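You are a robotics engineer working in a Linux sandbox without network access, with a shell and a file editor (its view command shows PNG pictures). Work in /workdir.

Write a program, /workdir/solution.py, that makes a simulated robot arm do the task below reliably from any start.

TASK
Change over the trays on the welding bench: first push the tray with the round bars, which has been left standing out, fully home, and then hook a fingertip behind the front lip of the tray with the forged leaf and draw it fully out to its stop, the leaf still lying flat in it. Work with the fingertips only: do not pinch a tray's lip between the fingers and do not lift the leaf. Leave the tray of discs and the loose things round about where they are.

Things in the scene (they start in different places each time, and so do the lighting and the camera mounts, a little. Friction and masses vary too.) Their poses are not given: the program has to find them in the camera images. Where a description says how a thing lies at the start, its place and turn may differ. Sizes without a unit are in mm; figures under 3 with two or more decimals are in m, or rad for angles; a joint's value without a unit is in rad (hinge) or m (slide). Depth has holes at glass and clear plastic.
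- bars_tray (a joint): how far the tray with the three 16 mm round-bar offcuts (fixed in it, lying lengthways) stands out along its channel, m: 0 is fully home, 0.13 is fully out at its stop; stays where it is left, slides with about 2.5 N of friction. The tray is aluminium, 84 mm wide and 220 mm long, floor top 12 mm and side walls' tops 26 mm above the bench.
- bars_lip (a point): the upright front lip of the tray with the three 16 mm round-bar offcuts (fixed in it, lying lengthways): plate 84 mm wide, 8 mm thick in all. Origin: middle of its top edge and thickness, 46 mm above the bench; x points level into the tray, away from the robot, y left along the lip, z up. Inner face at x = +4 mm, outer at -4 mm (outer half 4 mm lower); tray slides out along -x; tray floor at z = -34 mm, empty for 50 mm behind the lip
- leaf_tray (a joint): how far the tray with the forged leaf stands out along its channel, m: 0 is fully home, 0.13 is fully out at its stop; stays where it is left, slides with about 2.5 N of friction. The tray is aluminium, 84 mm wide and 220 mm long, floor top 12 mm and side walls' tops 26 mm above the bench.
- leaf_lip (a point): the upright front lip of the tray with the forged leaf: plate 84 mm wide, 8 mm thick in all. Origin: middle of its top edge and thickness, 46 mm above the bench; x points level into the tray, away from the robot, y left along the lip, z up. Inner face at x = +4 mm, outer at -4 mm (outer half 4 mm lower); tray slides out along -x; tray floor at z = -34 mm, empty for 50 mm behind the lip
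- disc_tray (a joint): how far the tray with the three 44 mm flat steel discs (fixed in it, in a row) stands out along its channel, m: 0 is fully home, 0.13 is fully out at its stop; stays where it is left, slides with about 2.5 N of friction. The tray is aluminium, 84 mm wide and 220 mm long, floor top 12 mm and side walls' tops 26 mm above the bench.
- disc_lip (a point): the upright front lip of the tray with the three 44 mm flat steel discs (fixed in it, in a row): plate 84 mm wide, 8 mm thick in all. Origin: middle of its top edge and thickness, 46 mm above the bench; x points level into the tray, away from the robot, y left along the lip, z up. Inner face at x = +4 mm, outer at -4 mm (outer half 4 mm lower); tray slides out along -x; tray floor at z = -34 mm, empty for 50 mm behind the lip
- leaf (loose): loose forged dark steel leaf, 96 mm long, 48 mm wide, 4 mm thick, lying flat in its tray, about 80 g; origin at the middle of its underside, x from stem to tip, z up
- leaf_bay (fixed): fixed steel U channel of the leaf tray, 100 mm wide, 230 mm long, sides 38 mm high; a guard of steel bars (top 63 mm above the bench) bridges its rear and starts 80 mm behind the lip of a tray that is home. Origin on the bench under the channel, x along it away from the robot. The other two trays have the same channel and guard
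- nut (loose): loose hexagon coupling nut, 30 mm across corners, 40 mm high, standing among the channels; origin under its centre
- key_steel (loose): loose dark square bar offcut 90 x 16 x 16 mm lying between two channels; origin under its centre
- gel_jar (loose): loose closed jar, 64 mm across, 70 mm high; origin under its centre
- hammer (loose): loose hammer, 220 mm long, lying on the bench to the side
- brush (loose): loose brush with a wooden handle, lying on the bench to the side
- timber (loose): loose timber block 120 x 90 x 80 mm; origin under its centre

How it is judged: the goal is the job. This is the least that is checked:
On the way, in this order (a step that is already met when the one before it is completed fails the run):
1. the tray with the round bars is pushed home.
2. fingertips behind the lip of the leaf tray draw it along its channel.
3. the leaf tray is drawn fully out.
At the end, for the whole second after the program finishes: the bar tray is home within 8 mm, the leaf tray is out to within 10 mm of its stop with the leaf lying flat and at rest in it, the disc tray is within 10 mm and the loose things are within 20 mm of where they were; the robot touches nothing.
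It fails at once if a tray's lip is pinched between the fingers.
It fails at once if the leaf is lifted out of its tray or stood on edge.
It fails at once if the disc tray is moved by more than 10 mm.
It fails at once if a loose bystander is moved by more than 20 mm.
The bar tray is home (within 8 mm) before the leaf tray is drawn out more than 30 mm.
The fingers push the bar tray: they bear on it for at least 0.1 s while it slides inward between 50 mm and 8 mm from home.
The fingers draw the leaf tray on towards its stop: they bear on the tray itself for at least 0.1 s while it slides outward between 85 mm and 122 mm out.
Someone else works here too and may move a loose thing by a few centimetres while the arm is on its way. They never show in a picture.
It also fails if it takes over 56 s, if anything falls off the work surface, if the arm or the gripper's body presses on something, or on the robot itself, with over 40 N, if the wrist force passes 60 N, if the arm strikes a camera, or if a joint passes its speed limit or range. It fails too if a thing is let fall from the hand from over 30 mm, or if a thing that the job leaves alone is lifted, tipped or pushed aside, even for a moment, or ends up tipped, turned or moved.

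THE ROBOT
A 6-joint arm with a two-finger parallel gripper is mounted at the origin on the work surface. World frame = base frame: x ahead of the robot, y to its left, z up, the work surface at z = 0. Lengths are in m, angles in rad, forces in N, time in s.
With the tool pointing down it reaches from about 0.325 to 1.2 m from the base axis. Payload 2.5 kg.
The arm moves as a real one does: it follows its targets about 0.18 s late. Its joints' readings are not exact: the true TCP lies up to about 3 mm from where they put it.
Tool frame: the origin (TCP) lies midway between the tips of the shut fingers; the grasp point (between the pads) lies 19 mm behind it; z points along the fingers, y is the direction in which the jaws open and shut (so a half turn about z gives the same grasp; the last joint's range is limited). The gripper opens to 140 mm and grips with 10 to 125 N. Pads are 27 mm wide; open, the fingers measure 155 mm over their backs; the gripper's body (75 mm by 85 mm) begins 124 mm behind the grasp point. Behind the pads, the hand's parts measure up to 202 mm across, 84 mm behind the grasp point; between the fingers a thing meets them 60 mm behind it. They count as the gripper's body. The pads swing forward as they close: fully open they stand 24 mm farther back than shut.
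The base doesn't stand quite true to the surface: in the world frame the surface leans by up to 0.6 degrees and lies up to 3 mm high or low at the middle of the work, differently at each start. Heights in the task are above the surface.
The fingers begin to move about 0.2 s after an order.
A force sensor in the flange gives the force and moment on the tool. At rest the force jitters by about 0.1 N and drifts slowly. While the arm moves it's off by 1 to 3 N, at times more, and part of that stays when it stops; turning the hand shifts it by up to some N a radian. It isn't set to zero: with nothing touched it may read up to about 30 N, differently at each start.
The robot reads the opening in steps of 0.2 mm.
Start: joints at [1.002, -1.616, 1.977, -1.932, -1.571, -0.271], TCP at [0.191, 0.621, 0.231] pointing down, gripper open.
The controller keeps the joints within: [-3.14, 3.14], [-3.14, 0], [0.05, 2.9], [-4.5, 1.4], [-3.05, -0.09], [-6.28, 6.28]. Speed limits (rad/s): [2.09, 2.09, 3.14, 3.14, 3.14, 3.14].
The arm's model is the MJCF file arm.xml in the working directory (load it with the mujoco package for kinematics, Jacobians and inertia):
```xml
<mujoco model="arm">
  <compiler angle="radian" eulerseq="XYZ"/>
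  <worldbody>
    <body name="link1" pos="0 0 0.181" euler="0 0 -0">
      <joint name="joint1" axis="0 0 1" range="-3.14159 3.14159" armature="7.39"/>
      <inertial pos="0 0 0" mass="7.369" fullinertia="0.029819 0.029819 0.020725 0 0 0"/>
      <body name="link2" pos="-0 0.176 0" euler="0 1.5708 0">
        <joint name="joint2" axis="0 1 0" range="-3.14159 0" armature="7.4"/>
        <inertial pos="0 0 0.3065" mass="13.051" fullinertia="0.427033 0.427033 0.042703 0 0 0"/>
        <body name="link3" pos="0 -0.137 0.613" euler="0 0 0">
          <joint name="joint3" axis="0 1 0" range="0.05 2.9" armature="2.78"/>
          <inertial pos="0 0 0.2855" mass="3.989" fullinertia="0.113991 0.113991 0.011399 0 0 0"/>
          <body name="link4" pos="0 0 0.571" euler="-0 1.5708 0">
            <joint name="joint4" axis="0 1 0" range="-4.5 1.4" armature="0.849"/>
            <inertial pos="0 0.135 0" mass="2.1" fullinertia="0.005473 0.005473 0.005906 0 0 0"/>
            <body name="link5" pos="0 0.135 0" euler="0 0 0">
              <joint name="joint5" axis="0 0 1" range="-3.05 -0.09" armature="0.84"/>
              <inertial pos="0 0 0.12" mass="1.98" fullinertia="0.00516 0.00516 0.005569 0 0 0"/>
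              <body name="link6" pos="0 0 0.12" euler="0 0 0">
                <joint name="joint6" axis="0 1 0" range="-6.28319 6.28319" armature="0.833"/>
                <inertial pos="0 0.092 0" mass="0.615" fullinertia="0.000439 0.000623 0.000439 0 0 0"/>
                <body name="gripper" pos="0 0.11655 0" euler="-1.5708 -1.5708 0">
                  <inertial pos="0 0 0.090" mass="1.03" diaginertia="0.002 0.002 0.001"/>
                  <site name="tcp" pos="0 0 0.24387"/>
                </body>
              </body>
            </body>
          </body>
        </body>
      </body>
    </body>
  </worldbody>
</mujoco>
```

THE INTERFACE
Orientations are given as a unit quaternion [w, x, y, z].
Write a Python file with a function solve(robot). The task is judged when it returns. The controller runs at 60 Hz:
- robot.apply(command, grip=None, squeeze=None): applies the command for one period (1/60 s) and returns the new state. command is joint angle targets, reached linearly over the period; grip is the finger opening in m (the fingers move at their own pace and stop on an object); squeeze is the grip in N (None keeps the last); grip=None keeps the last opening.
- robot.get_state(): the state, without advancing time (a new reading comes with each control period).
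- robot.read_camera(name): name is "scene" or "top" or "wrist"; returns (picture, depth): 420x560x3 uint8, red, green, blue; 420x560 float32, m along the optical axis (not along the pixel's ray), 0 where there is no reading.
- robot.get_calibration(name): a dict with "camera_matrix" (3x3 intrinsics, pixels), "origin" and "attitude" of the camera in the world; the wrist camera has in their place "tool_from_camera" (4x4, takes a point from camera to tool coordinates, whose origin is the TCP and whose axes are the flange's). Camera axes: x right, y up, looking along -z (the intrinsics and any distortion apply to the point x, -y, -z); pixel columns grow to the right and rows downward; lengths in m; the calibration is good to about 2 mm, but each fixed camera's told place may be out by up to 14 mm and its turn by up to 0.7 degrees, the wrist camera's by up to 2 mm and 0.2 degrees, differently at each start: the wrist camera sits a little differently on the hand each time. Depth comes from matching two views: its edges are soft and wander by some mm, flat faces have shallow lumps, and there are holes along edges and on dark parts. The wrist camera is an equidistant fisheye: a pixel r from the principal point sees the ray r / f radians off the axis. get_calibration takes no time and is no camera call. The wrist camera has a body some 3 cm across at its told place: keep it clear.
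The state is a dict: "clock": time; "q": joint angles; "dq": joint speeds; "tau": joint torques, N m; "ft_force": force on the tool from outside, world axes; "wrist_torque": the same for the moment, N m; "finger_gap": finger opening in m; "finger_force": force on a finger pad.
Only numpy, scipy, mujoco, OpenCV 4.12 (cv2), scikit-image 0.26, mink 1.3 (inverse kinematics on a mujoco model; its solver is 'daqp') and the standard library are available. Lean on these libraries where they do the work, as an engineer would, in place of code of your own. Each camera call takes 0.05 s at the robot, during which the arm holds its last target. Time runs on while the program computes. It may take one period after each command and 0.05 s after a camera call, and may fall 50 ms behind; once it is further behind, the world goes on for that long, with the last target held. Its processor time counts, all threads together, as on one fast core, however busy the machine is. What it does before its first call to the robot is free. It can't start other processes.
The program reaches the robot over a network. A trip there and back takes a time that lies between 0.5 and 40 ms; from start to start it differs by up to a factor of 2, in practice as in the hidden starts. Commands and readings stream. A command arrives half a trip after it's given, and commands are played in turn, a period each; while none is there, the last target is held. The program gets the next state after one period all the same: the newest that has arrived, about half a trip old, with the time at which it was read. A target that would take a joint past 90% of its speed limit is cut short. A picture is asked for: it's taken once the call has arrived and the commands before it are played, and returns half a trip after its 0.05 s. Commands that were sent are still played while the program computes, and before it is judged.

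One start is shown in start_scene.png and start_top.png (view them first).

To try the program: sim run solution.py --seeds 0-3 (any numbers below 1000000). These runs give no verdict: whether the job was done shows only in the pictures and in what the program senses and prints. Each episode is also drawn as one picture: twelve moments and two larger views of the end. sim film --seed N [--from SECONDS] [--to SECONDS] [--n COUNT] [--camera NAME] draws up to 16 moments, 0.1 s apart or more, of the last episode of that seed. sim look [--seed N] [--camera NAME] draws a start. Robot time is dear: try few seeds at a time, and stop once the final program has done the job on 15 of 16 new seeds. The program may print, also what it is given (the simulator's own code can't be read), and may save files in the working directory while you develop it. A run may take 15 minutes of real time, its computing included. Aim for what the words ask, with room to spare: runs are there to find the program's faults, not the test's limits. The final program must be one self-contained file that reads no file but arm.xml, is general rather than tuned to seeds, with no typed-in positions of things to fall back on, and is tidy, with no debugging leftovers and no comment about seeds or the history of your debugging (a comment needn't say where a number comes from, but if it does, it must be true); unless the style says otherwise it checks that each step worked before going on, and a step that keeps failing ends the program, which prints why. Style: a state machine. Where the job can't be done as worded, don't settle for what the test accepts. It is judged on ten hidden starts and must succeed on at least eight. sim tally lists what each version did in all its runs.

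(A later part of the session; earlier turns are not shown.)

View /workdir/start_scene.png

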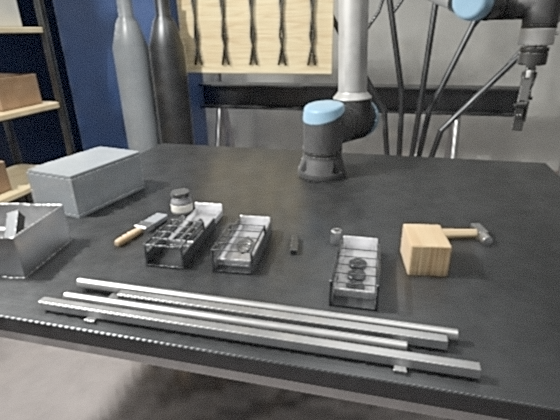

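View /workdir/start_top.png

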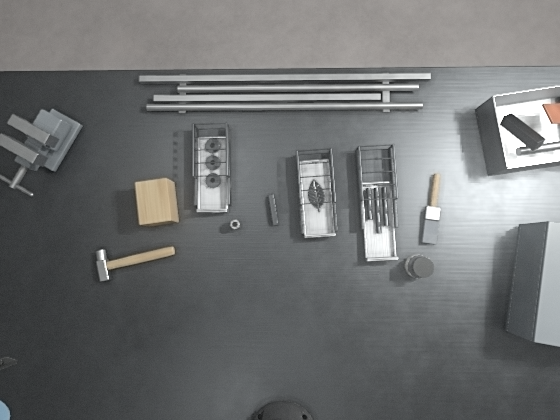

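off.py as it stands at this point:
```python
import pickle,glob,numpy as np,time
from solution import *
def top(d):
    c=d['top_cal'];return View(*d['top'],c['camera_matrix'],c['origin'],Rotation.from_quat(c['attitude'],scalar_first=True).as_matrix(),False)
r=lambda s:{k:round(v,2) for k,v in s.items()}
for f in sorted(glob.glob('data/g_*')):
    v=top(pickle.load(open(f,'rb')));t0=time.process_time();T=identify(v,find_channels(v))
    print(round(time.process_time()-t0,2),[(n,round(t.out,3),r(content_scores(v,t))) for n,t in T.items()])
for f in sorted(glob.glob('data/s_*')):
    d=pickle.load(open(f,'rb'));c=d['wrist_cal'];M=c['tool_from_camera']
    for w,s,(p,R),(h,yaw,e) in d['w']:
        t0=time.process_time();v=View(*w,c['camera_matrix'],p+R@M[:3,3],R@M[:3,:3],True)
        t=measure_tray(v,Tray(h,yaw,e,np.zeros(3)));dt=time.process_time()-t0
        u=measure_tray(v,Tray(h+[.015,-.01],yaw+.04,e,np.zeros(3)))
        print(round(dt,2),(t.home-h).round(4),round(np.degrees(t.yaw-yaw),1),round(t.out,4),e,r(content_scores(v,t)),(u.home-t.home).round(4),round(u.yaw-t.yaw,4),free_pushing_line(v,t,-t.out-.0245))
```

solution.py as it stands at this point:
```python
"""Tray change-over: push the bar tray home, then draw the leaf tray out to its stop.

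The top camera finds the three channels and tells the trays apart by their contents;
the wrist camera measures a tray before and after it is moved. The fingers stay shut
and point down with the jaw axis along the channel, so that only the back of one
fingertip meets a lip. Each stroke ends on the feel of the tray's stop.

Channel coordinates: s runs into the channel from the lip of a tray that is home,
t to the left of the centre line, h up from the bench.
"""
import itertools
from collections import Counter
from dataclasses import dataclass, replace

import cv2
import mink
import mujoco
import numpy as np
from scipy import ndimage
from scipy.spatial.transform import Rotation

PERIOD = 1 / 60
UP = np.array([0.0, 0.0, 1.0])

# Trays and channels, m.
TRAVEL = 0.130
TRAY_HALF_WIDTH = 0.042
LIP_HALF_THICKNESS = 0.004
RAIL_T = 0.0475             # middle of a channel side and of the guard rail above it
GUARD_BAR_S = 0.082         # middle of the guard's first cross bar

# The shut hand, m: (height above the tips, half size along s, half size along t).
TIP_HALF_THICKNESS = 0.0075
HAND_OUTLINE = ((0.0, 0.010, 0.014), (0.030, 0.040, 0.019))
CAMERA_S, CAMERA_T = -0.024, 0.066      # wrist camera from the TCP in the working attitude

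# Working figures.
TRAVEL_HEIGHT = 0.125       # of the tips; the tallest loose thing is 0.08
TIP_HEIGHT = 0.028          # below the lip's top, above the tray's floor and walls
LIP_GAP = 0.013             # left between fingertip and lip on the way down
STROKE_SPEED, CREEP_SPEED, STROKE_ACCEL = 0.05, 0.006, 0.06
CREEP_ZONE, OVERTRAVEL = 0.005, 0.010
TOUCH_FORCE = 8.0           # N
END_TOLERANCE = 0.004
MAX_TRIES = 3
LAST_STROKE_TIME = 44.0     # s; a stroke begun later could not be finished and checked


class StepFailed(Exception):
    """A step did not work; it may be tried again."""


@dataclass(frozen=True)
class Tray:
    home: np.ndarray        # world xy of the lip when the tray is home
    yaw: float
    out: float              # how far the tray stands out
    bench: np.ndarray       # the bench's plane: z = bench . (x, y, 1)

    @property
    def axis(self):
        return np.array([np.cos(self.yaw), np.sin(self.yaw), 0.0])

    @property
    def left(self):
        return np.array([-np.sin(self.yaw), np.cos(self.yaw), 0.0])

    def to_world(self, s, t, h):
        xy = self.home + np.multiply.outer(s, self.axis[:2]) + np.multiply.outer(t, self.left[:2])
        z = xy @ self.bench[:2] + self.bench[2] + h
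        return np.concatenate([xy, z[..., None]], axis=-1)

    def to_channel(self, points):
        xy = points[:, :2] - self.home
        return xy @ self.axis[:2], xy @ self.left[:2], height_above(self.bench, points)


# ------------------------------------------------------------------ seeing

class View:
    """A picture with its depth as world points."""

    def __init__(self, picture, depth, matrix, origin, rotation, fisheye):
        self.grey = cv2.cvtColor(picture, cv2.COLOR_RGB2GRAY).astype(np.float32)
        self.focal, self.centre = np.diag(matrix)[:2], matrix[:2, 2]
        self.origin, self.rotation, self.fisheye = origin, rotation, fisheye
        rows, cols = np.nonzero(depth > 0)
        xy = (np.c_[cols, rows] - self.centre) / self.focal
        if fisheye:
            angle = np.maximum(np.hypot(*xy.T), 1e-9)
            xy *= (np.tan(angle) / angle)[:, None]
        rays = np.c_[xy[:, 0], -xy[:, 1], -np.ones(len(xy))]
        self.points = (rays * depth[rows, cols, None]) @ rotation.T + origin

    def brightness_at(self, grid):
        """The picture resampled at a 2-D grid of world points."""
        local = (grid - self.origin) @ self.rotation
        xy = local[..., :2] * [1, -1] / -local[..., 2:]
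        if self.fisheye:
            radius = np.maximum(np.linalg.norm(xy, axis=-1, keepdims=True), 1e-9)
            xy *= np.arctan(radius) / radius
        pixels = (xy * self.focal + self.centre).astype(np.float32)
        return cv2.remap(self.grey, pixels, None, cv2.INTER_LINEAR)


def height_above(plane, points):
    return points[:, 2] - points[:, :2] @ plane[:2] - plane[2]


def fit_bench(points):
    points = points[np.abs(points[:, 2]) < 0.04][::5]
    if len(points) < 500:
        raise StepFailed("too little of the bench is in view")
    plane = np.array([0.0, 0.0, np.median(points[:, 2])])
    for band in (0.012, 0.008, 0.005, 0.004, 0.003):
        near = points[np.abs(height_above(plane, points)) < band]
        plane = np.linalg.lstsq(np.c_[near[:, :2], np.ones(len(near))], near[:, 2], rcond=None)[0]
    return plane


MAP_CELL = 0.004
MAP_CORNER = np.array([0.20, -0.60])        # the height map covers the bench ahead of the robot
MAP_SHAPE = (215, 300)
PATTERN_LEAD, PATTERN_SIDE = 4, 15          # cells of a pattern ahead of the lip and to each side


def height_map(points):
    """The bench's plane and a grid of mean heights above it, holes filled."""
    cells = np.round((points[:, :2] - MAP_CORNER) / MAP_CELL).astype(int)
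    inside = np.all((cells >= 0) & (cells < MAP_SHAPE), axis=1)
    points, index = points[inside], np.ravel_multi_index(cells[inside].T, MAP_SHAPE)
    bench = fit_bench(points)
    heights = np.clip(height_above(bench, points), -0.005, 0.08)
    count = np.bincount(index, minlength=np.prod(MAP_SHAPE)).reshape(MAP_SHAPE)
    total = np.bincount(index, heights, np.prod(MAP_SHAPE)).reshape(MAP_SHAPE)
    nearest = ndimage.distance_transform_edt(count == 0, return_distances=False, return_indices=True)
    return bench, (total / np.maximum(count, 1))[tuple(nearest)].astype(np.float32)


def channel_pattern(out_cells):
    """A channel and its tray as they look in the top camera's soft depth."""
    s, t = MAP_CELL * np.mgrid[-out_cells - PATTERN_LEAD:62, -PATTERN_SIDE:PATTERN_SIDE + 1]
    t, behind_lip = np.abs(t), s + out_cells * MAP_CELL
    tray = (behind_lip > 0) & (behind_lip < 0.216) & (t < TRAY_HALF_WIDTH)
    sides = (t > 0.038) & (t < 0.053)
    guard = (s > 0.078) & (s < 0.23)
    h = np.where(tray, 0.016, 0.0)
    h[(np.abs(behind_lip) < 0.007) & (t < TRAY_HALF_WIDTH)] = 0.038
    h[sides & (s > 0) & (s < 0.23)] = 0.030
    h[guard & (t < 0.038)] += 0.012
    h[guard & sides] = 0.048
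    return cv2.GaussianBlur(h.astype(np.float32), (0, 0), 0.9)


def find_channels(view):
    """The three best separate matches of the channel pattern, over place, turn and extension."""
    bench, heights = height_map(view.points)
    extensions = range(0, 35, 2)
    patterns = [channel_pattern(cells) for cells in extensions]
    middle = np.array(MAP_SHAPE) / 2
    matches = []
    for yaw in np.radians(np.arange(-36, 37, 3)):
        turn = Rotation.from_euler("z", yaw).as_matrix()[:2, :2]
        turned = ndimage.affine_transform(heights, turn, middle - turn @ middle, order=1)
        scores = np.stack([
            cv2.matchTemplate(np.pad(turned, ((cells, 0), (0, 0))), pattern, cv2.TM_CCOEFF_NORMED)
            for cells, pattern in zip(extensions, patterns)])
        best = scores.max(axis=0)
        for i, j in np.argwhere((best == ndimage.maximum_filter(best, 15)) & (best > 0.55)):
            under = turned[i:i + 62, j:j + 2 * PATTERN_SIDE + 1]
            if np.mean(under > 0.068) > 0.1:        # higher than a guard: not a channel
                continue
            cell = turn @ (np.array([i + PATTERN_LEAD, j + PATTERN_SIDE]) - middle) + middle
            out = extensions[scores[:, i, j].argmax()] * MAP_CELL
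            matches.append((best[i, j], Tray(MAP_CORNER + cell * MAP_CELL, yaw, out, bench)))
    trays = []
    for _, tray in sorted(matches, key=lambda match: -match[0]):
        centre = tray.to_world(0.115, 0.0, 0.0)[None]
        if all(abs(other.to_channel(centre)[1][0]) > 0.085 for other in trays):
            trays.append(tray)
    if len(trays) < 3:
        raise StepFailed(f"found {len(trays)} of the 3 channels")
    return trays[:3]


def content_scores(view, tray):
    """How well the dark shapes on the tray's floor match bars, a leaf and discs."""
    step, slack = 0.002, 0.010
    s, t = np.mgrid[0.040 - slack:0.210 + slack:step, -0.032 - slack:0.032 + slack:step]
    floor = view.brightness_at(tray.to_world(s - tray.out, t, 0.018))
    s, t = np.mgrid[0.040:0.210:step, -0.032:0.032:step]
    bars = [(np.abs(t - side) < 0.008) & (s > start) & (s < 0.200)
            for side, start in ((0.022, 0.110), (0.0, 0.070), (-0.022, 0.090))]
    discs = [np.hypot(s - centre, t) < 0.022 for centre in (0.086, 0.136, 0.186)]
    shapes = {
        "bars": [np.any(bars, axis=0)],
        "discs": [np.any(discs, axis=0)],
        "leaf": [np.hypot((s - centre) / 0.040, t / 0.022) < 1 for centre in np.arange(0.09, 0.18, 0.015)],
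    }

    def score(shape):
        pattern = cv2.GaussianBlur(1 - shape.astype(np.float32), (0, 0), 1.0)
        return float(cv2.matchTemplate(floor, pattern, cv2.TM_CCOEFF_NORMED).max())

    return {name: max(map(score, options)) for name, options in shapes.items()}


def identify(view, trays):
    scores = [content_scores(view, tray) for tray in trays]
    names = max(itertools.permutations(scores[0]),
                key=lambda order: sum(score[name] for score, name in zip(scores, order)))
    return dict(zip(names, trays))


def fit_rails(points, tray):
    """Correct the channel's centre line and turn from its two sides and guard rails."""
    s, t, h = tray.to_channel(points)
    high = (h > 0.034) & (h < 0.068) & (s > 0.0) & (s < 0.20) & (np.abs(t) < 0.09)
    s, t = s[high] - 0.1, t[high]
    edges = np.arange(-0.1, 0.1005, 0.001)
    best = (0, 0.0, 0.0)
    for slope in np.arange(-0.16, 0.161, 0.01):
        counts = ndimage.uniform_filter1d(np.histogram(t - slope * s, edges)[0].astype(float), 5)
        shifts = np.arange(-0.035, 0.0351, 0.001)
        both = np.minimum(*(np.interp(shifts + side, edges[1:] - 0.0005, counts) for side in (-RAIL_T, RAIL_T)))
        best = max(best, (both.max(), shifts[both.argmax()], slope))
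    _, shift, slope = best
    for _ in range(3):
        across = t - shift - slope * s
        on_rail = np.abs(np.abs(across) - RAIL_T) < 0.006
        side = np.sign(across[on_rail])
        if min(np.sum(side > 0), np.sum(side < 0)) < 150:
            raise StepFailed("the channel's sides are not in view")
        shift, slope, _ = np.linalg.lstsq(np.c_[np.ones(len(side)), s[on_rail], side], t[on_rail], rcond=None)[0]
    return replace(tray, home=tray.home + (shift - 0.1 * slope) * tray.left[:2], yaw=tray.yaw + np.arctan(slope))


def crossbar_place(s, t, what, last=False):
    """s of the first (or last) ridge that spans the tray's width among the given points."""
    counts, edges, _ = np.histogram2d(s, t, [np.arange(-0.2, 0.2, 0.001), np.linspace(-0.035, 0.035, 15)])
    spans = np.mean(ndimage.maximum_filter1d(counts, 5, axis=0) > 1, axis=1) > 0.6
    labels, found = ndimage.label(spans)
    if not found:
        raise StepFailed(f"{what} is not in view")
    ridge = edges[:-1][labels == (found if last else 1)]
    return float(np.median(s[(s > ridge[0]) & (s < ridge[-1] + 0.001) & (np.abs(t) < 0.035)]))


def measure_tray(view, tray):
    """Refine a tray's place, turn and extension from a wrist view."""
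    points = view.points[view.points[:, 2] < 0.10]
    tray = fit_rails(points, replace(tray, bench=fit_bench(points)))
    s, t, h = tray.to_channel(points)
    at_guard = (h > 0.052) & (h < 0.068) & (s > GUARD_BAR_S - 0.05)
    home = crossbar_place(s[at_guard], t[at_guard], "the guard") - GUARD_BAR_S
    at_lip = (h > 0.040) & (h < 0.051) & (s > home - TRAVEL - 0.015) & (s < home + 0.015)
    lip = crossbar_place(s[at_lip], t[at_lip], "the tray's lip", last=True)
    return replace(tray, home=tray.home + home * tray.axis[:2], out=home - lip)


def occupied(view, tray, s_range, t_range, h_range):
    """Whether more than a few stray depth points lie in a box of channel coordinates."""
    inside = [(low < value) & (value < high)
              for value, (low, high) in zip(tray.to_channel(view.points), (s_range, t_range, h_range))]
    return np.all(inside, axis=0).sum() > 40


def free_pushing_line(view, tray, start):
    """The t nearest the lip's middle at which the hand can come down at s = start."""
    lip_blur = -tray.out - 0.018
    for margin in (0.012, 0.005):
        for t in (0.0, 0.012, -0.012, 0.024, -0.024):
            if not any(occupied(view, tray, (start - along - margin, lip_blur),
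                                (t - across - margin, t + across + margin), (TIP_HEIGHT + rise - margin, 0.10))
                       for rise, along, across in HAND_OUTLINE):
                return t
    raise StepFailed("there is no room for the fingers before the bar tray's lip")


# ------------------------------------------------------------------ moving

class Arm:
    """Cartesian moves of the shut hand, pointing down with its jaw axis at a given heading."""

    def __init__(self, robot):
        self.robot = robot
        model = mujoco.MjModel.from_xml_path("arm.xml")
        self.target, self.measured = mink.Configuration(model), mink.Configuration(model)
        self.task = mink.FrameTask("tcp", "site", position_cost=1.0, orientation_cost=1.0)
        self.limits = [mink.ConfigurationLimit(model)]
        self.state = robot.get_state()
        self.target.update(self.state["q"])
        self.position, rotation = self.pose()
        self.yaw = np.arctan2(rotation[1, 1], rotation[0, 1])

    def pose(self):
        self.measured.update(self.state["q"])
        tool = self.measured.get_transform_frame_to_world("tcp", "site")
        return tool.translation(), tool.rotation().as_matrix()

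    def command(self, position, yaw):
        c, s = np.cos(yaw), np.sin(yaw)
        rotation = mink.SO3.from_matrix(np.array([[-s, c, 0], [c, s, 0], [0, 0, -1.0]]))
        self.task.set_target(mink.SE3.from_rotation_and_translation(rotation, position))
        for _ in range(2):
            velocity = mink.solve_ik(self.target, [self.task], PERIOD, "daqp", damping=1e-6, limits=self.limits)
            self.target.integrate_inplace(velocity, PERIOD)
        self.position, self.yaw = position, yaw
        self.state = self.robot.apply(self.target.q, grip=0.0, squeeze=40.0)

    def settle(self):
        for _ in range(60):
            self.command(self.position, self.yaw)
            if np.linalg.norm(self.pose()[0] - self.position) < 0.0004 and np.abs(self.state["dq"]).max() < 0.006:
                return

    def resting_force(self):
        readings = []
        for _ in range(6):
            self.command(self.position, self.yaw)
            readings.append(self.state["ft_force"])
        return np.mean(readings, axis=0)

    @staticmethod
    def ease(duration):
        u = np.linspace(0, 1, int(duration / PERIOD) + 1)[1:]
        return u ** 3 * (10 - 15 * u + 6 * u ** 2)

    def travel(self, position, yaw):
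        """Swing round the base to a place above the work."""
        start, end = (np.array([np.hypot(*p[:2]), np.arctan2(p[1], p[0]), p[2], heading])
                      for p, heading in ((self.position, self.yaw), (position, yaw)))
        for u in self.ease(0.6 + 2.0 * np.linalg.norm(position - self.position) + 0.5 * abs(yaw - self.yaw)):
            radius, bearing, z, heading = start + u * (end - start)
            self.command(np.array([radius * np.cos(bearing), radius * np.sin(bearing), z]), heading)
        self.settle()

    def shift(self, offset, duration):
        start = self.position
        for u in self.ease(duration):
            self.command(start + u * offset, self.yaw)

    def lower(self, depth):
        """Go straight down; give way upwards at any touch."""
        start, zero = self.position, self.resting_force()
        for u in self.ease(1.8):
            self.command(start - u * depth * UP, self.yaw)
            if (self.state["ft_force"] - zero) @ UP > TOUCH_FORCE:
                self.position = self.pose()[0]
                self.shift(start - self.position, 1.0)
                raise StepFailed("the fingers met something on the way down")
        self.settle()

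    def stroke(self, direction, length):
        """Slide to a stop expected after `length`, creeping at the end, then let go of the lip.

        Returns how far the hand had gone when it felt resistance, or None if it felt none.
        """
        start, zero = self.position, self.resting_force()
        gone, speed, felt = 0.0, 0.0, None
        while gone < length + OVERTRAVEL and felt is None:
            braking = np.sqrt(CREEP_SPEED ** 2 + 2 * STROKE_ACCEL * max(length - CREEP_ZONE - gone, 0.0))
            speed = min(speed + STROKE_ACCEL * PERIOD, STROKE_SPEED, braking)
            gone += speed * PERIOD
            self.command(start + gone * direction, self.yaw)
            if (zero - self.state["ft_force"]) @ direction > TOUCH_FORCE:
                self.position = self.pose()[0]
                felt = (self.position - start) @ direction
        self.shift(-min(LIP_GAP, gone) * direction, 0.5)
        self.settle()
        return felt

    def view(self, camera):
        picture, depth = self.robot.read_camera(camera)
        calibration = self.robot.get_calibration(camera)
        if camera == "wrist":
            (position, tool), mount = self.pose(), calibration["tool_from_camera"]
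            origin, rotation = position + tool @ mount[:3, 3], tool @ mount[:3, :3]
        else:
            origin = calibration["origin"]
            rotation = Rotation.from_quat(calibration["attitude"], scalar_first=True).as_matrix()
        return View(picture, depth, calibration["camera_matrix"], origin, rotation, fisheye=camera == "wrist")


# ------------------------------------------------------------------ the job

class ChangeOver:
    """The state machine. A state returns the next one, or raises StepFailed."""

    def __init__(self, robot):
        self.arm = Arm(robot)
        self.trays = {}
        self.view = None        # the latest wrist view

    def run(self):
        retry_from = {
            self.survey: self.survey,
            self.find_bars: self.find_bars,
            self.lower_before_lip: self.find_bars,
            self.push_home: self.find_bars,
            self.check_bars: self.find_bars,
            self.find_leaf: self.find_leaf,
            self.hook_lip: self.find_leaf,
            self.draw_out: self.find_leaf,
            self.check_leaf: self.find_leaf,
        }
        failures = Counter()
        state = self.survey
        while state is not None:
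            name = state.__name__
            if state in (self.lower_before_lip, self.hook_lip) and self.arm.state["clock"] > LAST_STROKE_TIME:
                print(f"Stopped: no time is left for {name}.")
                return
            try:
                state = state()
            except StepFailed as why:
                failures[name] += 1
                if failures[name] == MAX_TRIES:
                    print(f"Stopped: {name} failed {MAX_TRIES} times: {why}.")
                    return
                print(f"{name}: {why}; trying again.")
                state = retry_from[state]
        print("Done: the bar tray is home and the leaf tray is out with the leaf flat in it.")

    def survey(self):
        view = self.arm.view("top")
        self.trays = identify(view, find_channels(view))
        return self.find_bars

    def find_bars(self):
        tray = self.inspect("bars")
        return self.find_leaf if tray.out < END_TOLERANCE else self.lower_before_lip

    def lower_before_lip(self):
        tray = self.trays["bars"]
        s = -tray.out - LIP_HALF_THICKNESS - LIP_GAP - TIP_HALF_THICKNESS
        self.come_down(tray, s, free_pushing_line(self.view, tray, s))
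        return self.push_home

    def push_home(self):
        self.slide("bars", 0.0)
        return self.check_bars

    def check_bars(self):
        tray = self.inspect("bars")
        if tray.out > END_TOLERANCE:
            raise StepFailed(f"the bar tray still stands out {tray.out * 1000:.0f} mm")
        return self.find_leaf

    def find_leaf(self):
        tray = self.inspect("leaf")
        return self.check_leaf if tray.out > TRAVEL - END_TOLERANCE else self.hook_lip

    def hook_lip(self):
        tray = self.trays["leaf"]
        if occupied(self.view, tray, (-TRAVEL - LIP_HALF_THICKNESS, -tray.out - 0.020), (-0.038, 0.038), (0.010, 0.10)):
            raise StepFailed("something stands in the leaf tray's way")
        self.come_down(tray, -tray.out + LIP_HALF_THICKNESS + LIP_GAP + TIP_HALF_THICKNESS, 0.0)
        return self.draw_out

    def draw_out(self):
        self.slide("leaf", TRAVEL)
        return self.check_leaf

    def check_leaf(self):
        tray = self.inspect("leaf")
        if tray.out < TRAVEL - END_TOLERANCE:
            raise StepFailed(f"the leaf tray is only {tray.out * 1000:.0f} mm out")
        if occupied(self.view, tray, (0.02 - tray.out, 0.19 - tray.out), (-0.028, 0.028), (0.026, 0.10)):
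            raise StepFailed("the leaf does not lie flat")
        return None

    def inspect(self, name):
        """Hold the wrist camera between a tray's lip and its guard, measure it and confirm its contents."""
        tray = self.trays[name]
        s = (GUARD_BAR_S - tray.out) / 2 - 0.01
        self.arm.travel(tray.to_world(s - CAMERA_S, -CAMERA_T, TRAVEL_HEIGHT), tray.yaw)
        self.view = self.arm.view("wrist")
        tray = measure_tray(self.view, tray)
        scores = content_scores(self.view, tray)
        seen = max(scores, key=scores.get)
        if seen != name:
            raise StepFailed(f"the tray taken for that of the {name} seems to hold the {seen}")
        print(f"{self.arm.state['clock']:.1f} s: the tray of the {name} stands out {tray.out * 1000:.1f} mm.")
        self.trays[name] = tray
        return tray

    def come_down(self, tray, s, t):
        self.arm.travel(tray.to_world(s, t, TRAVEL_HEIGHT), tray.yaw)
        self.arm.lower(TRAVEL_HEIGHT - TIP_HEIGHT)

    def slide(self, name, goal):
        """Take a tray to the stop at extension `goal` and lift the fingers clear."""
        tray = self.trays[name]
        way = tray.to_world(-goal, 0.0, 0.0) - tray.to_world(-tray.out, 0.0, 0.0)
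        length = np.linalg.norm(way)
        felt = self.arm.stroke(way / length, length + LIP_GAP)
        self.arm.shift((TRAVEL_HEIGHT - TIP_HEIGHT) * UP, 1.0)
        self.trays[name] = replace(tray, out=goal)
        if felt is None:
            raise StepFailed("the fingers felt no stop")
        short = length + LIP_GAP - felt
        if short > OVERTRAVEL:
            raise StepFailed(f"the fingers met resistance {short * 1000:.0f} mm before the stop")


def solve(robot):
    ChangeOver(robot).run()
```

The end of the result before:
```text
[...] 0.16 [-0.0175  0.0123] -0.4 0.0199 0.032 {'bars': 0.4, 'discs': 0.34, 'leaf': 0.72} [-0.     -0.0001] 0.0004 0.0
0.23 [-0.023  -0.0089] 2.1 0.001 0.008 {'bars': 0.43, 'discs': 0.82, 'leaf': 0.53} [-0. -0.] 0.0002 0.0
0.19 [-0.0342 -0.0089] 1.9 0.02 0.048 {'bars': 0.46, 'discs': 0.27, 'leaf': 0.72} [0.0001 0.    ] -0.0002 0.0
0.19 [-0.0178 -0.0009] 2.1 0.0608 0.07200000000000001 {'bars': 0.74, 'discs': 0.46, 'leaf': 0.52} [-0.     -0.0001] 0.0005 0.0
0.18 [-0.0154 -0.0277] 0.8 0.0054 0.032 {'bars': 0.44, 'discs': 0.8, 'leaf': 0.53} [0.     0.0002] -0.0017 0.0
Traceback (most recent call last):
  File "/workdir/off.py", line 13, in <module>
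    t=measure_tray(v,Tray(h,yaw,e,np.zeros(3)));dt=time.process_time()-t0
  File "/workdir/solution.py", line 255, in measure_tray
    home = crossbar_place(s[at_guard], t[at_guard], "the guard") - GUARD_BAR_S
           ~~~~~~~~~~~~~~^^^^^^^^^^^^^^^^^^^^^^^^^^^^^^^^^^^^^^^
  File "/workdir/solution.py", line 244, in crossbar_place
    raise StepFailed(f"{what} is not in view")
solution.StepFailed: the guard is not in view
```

```bash
cd /workdir; cat > prof.py <<'E'
import pickle,glob,numpy as np,time
from solution import *
rows=[]
for f in sorted(glob.glob('data/s_*')):
    d=pickle.load(open(f,'rb'));c=d['wrist_cal'];M=c['tool_from_camera'];r=[]
    for w,s,(p,R),(h,yaw,e) in d['w']:
        v=View(*w,c['camera_matrix'],p+R@M[:3,3],R@M[:3,:3],True)
        P=v.points[v.points[:,2]<.1];T=fit_rails(P,Tray(h,yaw,e,fit_bench(P)));s,t,h=T.to_channel(P)
        im=np.full((200,600,3),255,'uint8')
        for k,col in ((abs(t)<.03,(190,190,190)),(abs(t-RAIL_T)<.002,(0,0,255)),(abs(t+RAIL_T)<.002,(255,0,0))):
            j=((s[k]+.16)*2000).astype(int);i=(180-h[k]*2000).astype(int);m=(j>=0)&(j<600)&(i>=0)&(i<200);im[i[m],j[m]]=col
        im[:8,::20]=0;r.append(im)
    rows.append(np.hstack(r))
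cv2.imwrite('pics/d.png',np.vstack(rows))
E
python prof.py
```

View /workdir/pics/d.png

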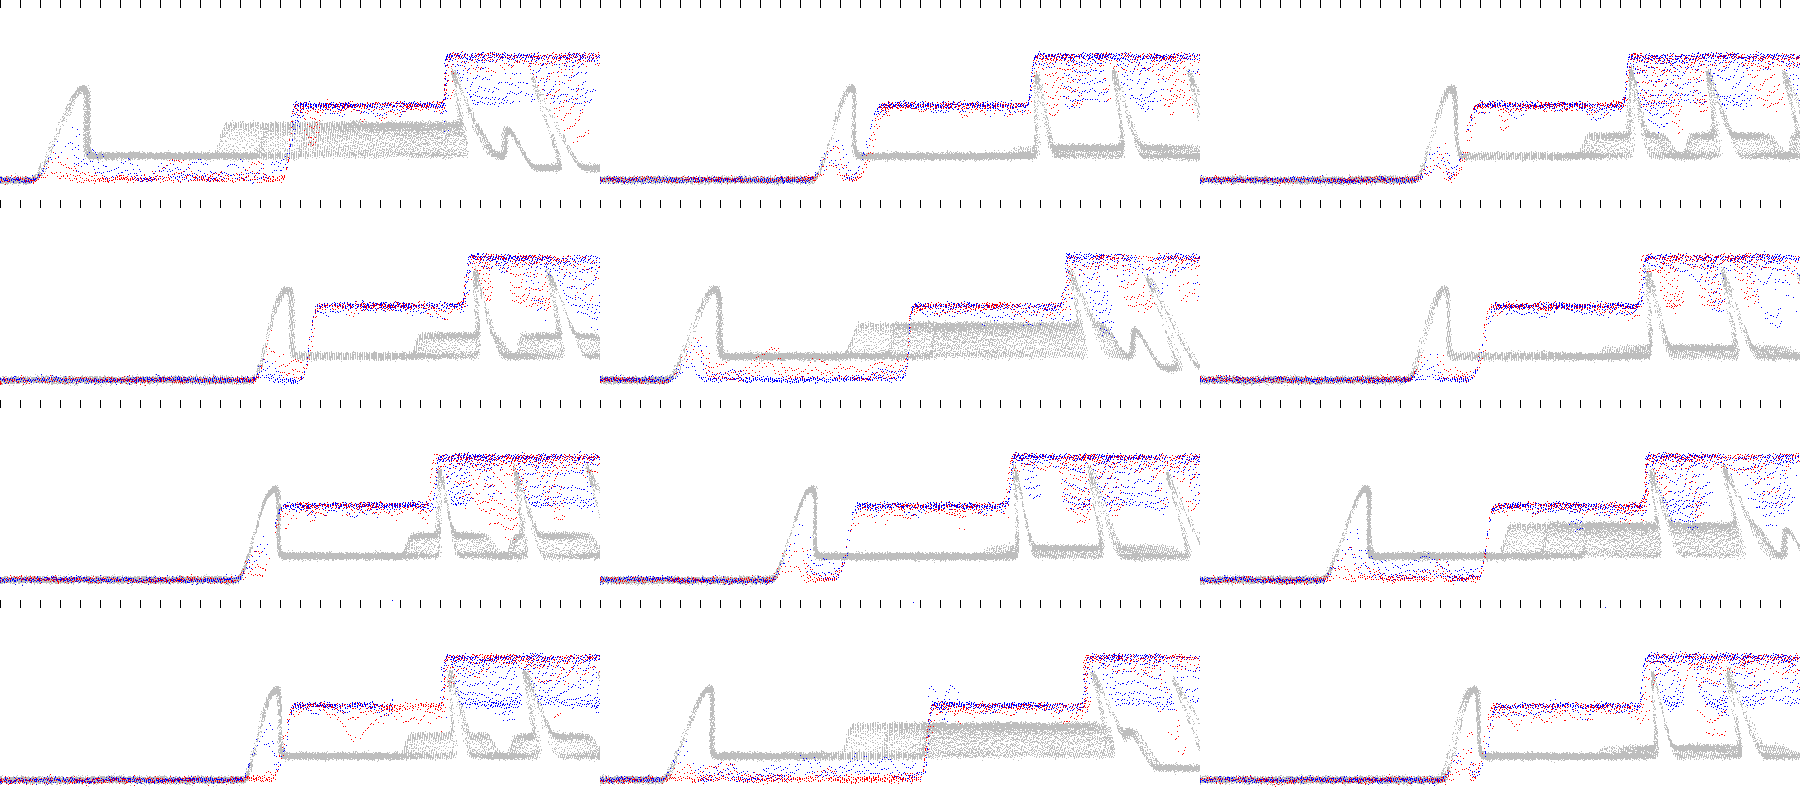

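```bash
cd /workdir; python - <<'E'
s=open('solution.py').read()
a=s.index('def crossbar_place');b=s.index('def occupied')
s=s[:a]+'''def guard_start(s, t, h):
    """s of the step up from the channel's sides to the guard's rails."""
    on_rail = (np.abs(np.abs(t) - RAIL_T) < 0.0025) & (h > 0.033) & (np.abs(s - GUARD_S) < 0.06)
    order = np.argsort(s[on_rail])
    s, raised = s[on_rail][order], h[on_rail][order] > 0.050
    if min(raised.sum(), (~raised).sum()) < 40:
        raise StepFailed("the guard's front is not in view")
    return float(s[np.cumsum(np.where(raised, -1, 1)).argmax()])


def lip_place(s, t, h):
    """s of the ridge as high as a lip that spans the tray's width, within the tray's travel."""
    ridge = (h > 0.041) & (h < 0.051) & (np.abs(t) < 0.035)
    s, t = s[ridge], t[ridge]
    counts, edges, _ = np.histogram2d(s, t, [np.arange(-TRAVEL - 0.015, 0.015, 0.001), np.linspace(-0.035, 0.035, 15)])
    spanned = np.minimum(ndimage.uniform_filter1d(counts, 7, axis=0), 1.5).mean(axis=1)
    if spanned.max() < 0.6:
        raise StepFailed("the tray's lip is not in view")
    return float(np.median(s[np.abs(s - edges[spanned.argmax()]) < 0.009]))


def measure_tray(view, tray):
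    """Refine a tray's place, turn and extension from a wrist view."""
    points = view.points[view.points[:, 2] < 0.10]
    tray = fit_rails(points, replace(tray, bench=fit_bench(points)))
    s, t, h = tray.to_channel(points)
    home = guard_start(s, t, h) - GUARD_S
    return replace(tray, home=tray.home + home * tray.axis[:2], out=-lip_place(s - home, t, h))


'''+s[b:]
s=s.replace("GUARD_BAR_S = 0.082         # middle of the guard's first cross bar","GUARD_S = 0.080             # where the guard begins")
s=s.replace("np.arange(-0.035, 0.0351, 0.001)","np.arange(-0.045, 0.0451, 0.001)").replace("(np.abs(t) < 0.09)","(np.abs(t) < 0.10)").replace("lip_blur = -tray.out - 0.018","lip_blur = -tray.out - 0.020")
a=s.index('        tray = self.trays[name]\n        s = (GUARD_BAR_S');b=s.index('        scores = content_scores(self.view')
s=s[:a]+'''        tray = self.trays[name]
        for _ in range(2):
            self.arm.travel(viewpoint(tray), tray.yaw)
            self.view = self.arm.view("wrist")
            tray = measure_tray(self.view, tray)
            if np.linalg.norm(viewpoint(tray) - self.arm.position) < 0.015:
                break
'''+s[b:]
s=s.replace('''Hold the wrist camera between a tray's lip and its guard, measure it and confirm its contents.''','''Measure a tray with the wrist camera, once more if seen off centre, and confirm its contents.''')
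s=s.replace('''def occupied(''','''def viewpoint(tray):
    """The TCP position that puts the wrist camera over the tray, between its lip and its guard."""
    return tray.to_world((GUARD_S - tray.out) / 2 - 0.01 - CAMERA_S, -CAMERA_T, TRAVEL_HEIGHT)


def occupied(''')
open('solution.py','w').write(s)
E
python off.py | tail -12
cat > mkdbg.sh <<'E'
cp solution.py dbg.py; cat >> dbg.py <<'F'

import pickle, time
_stroke=Arm.stroke; _cmd=Arm.command; _view=Arm.view; LOG=[]; ST=[]; VW=[]
def cmd(self,p,y):
    _cmd(self,p,y); LOG.append(np.r_[self.state['clock'],p,self.state['q'],self.state['ft_force'],self.state['finger_force'],self.state['finger_gap']])
def stroke(self,d,l):
    a=len(LOG);p=self.position; r=_stroke(self,d,l); ST.append((a,len(LOG),p,d,l)); print('stroke',round(l,4),'felt-l',None if r is None else round(r-l,4)); return r
Arm.command=cmd;Arm.stroke=stroke
def solve(robot):
    c=ChangeOver(robot);c.run()
    pickle.dump((np.array(LOG),ST),open('data/l_%d.pkl'%(time.time()*1000),'wb'))
F
E
sh mkdbg.sh; sim run dbg.py --seeds 0-1
```

```text
0.18 [-0.0204 -0.0068] 0.3 0.101 0.112 {'bars': 0.83, 'discs': 0.32, 'leaf': 0.44} [0.0001 0.0001] -0.0007 0.0
0.19 [-0.024   0.0008] -1.3 0.0105 0.016 {'bars': 0.44, 'discs': 0.3, 'leaf': 0.69} [-0. -0.] 0.0002 0.0
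0.16 [-0.0268  0.0016] -0.4 0.0076 0.024 {'bars': 0.42, 'discs': 0.78, 'leaf': 0.47} [-0.  0.] -0.0004 0.0
0.15 [-0.0085  0.0036] -0.2 0.01 0.016 {'bars': 0.27, 'discs': 0.76, 'leaf': 0.49} [ 0.     -0.0001] 0.001 0.0
0.14 [-0.0092  0.0055] 0.8 0.0956 0.10400000000000001 {'bars': 0.68, 'discs': 0.42, 'leaf': 0.46} [ 0.0001 -0.    ] 0.0005 0.0
0.15 [-0.018   0.0123] -0.4 0.0195 0.032 {'bars': 0.4, 'discs': 0.34, 'leaf': 0.72} [-0.     -0.0001] 0.0004 0.0
0.17 [-0.0233 -0.0089] 2.1 0.0007 0.008 {'bars': 0.43, 'discs': 0.82, 'leaf': 0.53} [ 0. -0.] 0.0002 0.0
0.16 [-0.0347 -0.0089] 1.9 0.0195 0.048 {'bars': 0.46, 'discs': 0.27, 'leaf': 0.72} [0. 0.] -0.0002 0.0
0.16 [-0.0187 -0.0006] 2.1 0.0599 0.07200000000000001 {'bars': 0.74, 'discs': 0.46, 'leaf': 0.52} [-0.0001 -0.    ] 0.0005 0.0
0.16 [-0.0165 -0.0278] 0.8 0.0044 0.032 {'bars': 0.44, 'discs': 0.8, 'leaf': 0.53} [-0.0001  0.0002] -0.0017 0.0
0.16 [ 0.0062 -0.0216] -0.2 0.1082 0.112 {'bars': 0.68, 'discs': 0.45, 'leaf': 0.53} [0.0001 0.0002] -0.0011 0.0
0.16 [-0.0196 -0.0176] 2.1 0.0048 0.032 {'bars': 0.36, 'discs': 0.33, 'leaf': 0.78} [-0.     -0.0001] 0.0006 0.0
seed 0: ran (26.62 s, 0.61 s of it while the program computed)
  peaks (forces smoothed over 0.04 s; joint_speed as a share of its limit): {'wrist_N': 17.25, 'joint_speed': 0.6}
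  printed:
    3.5 s: the tray of the bars stands out 59.5 mm.
    stroke 0.0725 felt-l 0.0017
    13.4 s: the tray of the bars stands out -2.4 mm.
    15.1 s: the tray of the leaf stands out 19.8 mm.
    stroke 0.1232 felt-l -0.0016
    25.2 s: the tray of the leaf stands out 127.0 mm.
    Done: the bar tray is home and the leaf tray is out with the leaf flat in it.
seed 1: ran (29.07 s, 0.39 s of it while the program computed)
  peaks (forces smoothed over 0.04 s; joint_speed as a share of its limit): {'wrist_N': 17.09, 'joint_speed': 0.49}
  printed:
    4.0 s: the tray of the bars stands out 108.3 mm.
    stroke 0.1213 felt-l 0.0034
    15.1 s: the tray of the bars stands out -2.4 mm.
    17.8 s: the tray of the leaf stands out 6.4 mm.
    stroke 0.1366 felt-l -0.0042
    27.7 s: the tray of the leaf stands out 126.8 mm.
    Done: the bar tray is home and the leaf tray is out with the leaf flat in it.
seed 0 drawn, picture: /workdir/pics/film_16_0.png
seed 1 drawn, picture: /workdir/pics/film_16_1.png
2 run
```

View /workdir/pics/film_16_0.png

```bash
cd /workdir; cat > pl.py <<'E'
import pickle,glob,numpy as np,mujoco,cv2,sys
M=mujoco.MjModel.from_xml_path('arm.xml');D=mujoco.MjData(M)
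def fk(q):
    D.qpos[:]=q;mujoco.mj_kinematics(M,D);return D.site_xpos[0].copy()
rows=[]
for f in sorted(glob.glob('data/l_*'))[-int(sys.argv[1]):]:
    L,ST=pickle.load(open(f,'rb'));r=[]
    for a,b,p,d,l in ST[:2]:
        X=L[a:b];F=X[:,10:13]-X[:6,10:13].mean(0);x=np.array([(fk(q)-p)@d for q in X[:,4:10]])-l
        im=np.full((260,800,3),255,'uint8')
        for g in range(-5,21,5):cv2.line(im,(0,210-g*10),(800,210-g*10),(210,210,210))
        for y,c in((-F@d,(0,0,255)),(F[:,2],(255,0,0)),(F@np.cross([0,0,1],d),(0,160,0)),(np.clip(x*1000,-5,20),(0,0,0)),(X[:,14]*1000,(200,0,200))):
            cv2.polylines(im,[np.c_[np.arange(len(y))*2,210-y*10].astype('int32')],False,c)
        r.append(im)
    rows.append(np.hstack(r))
cv2.imwrite('pics/d.png',np.vstack(rows))
E
python pl.py 2
```

View /workdir/pics/d.png

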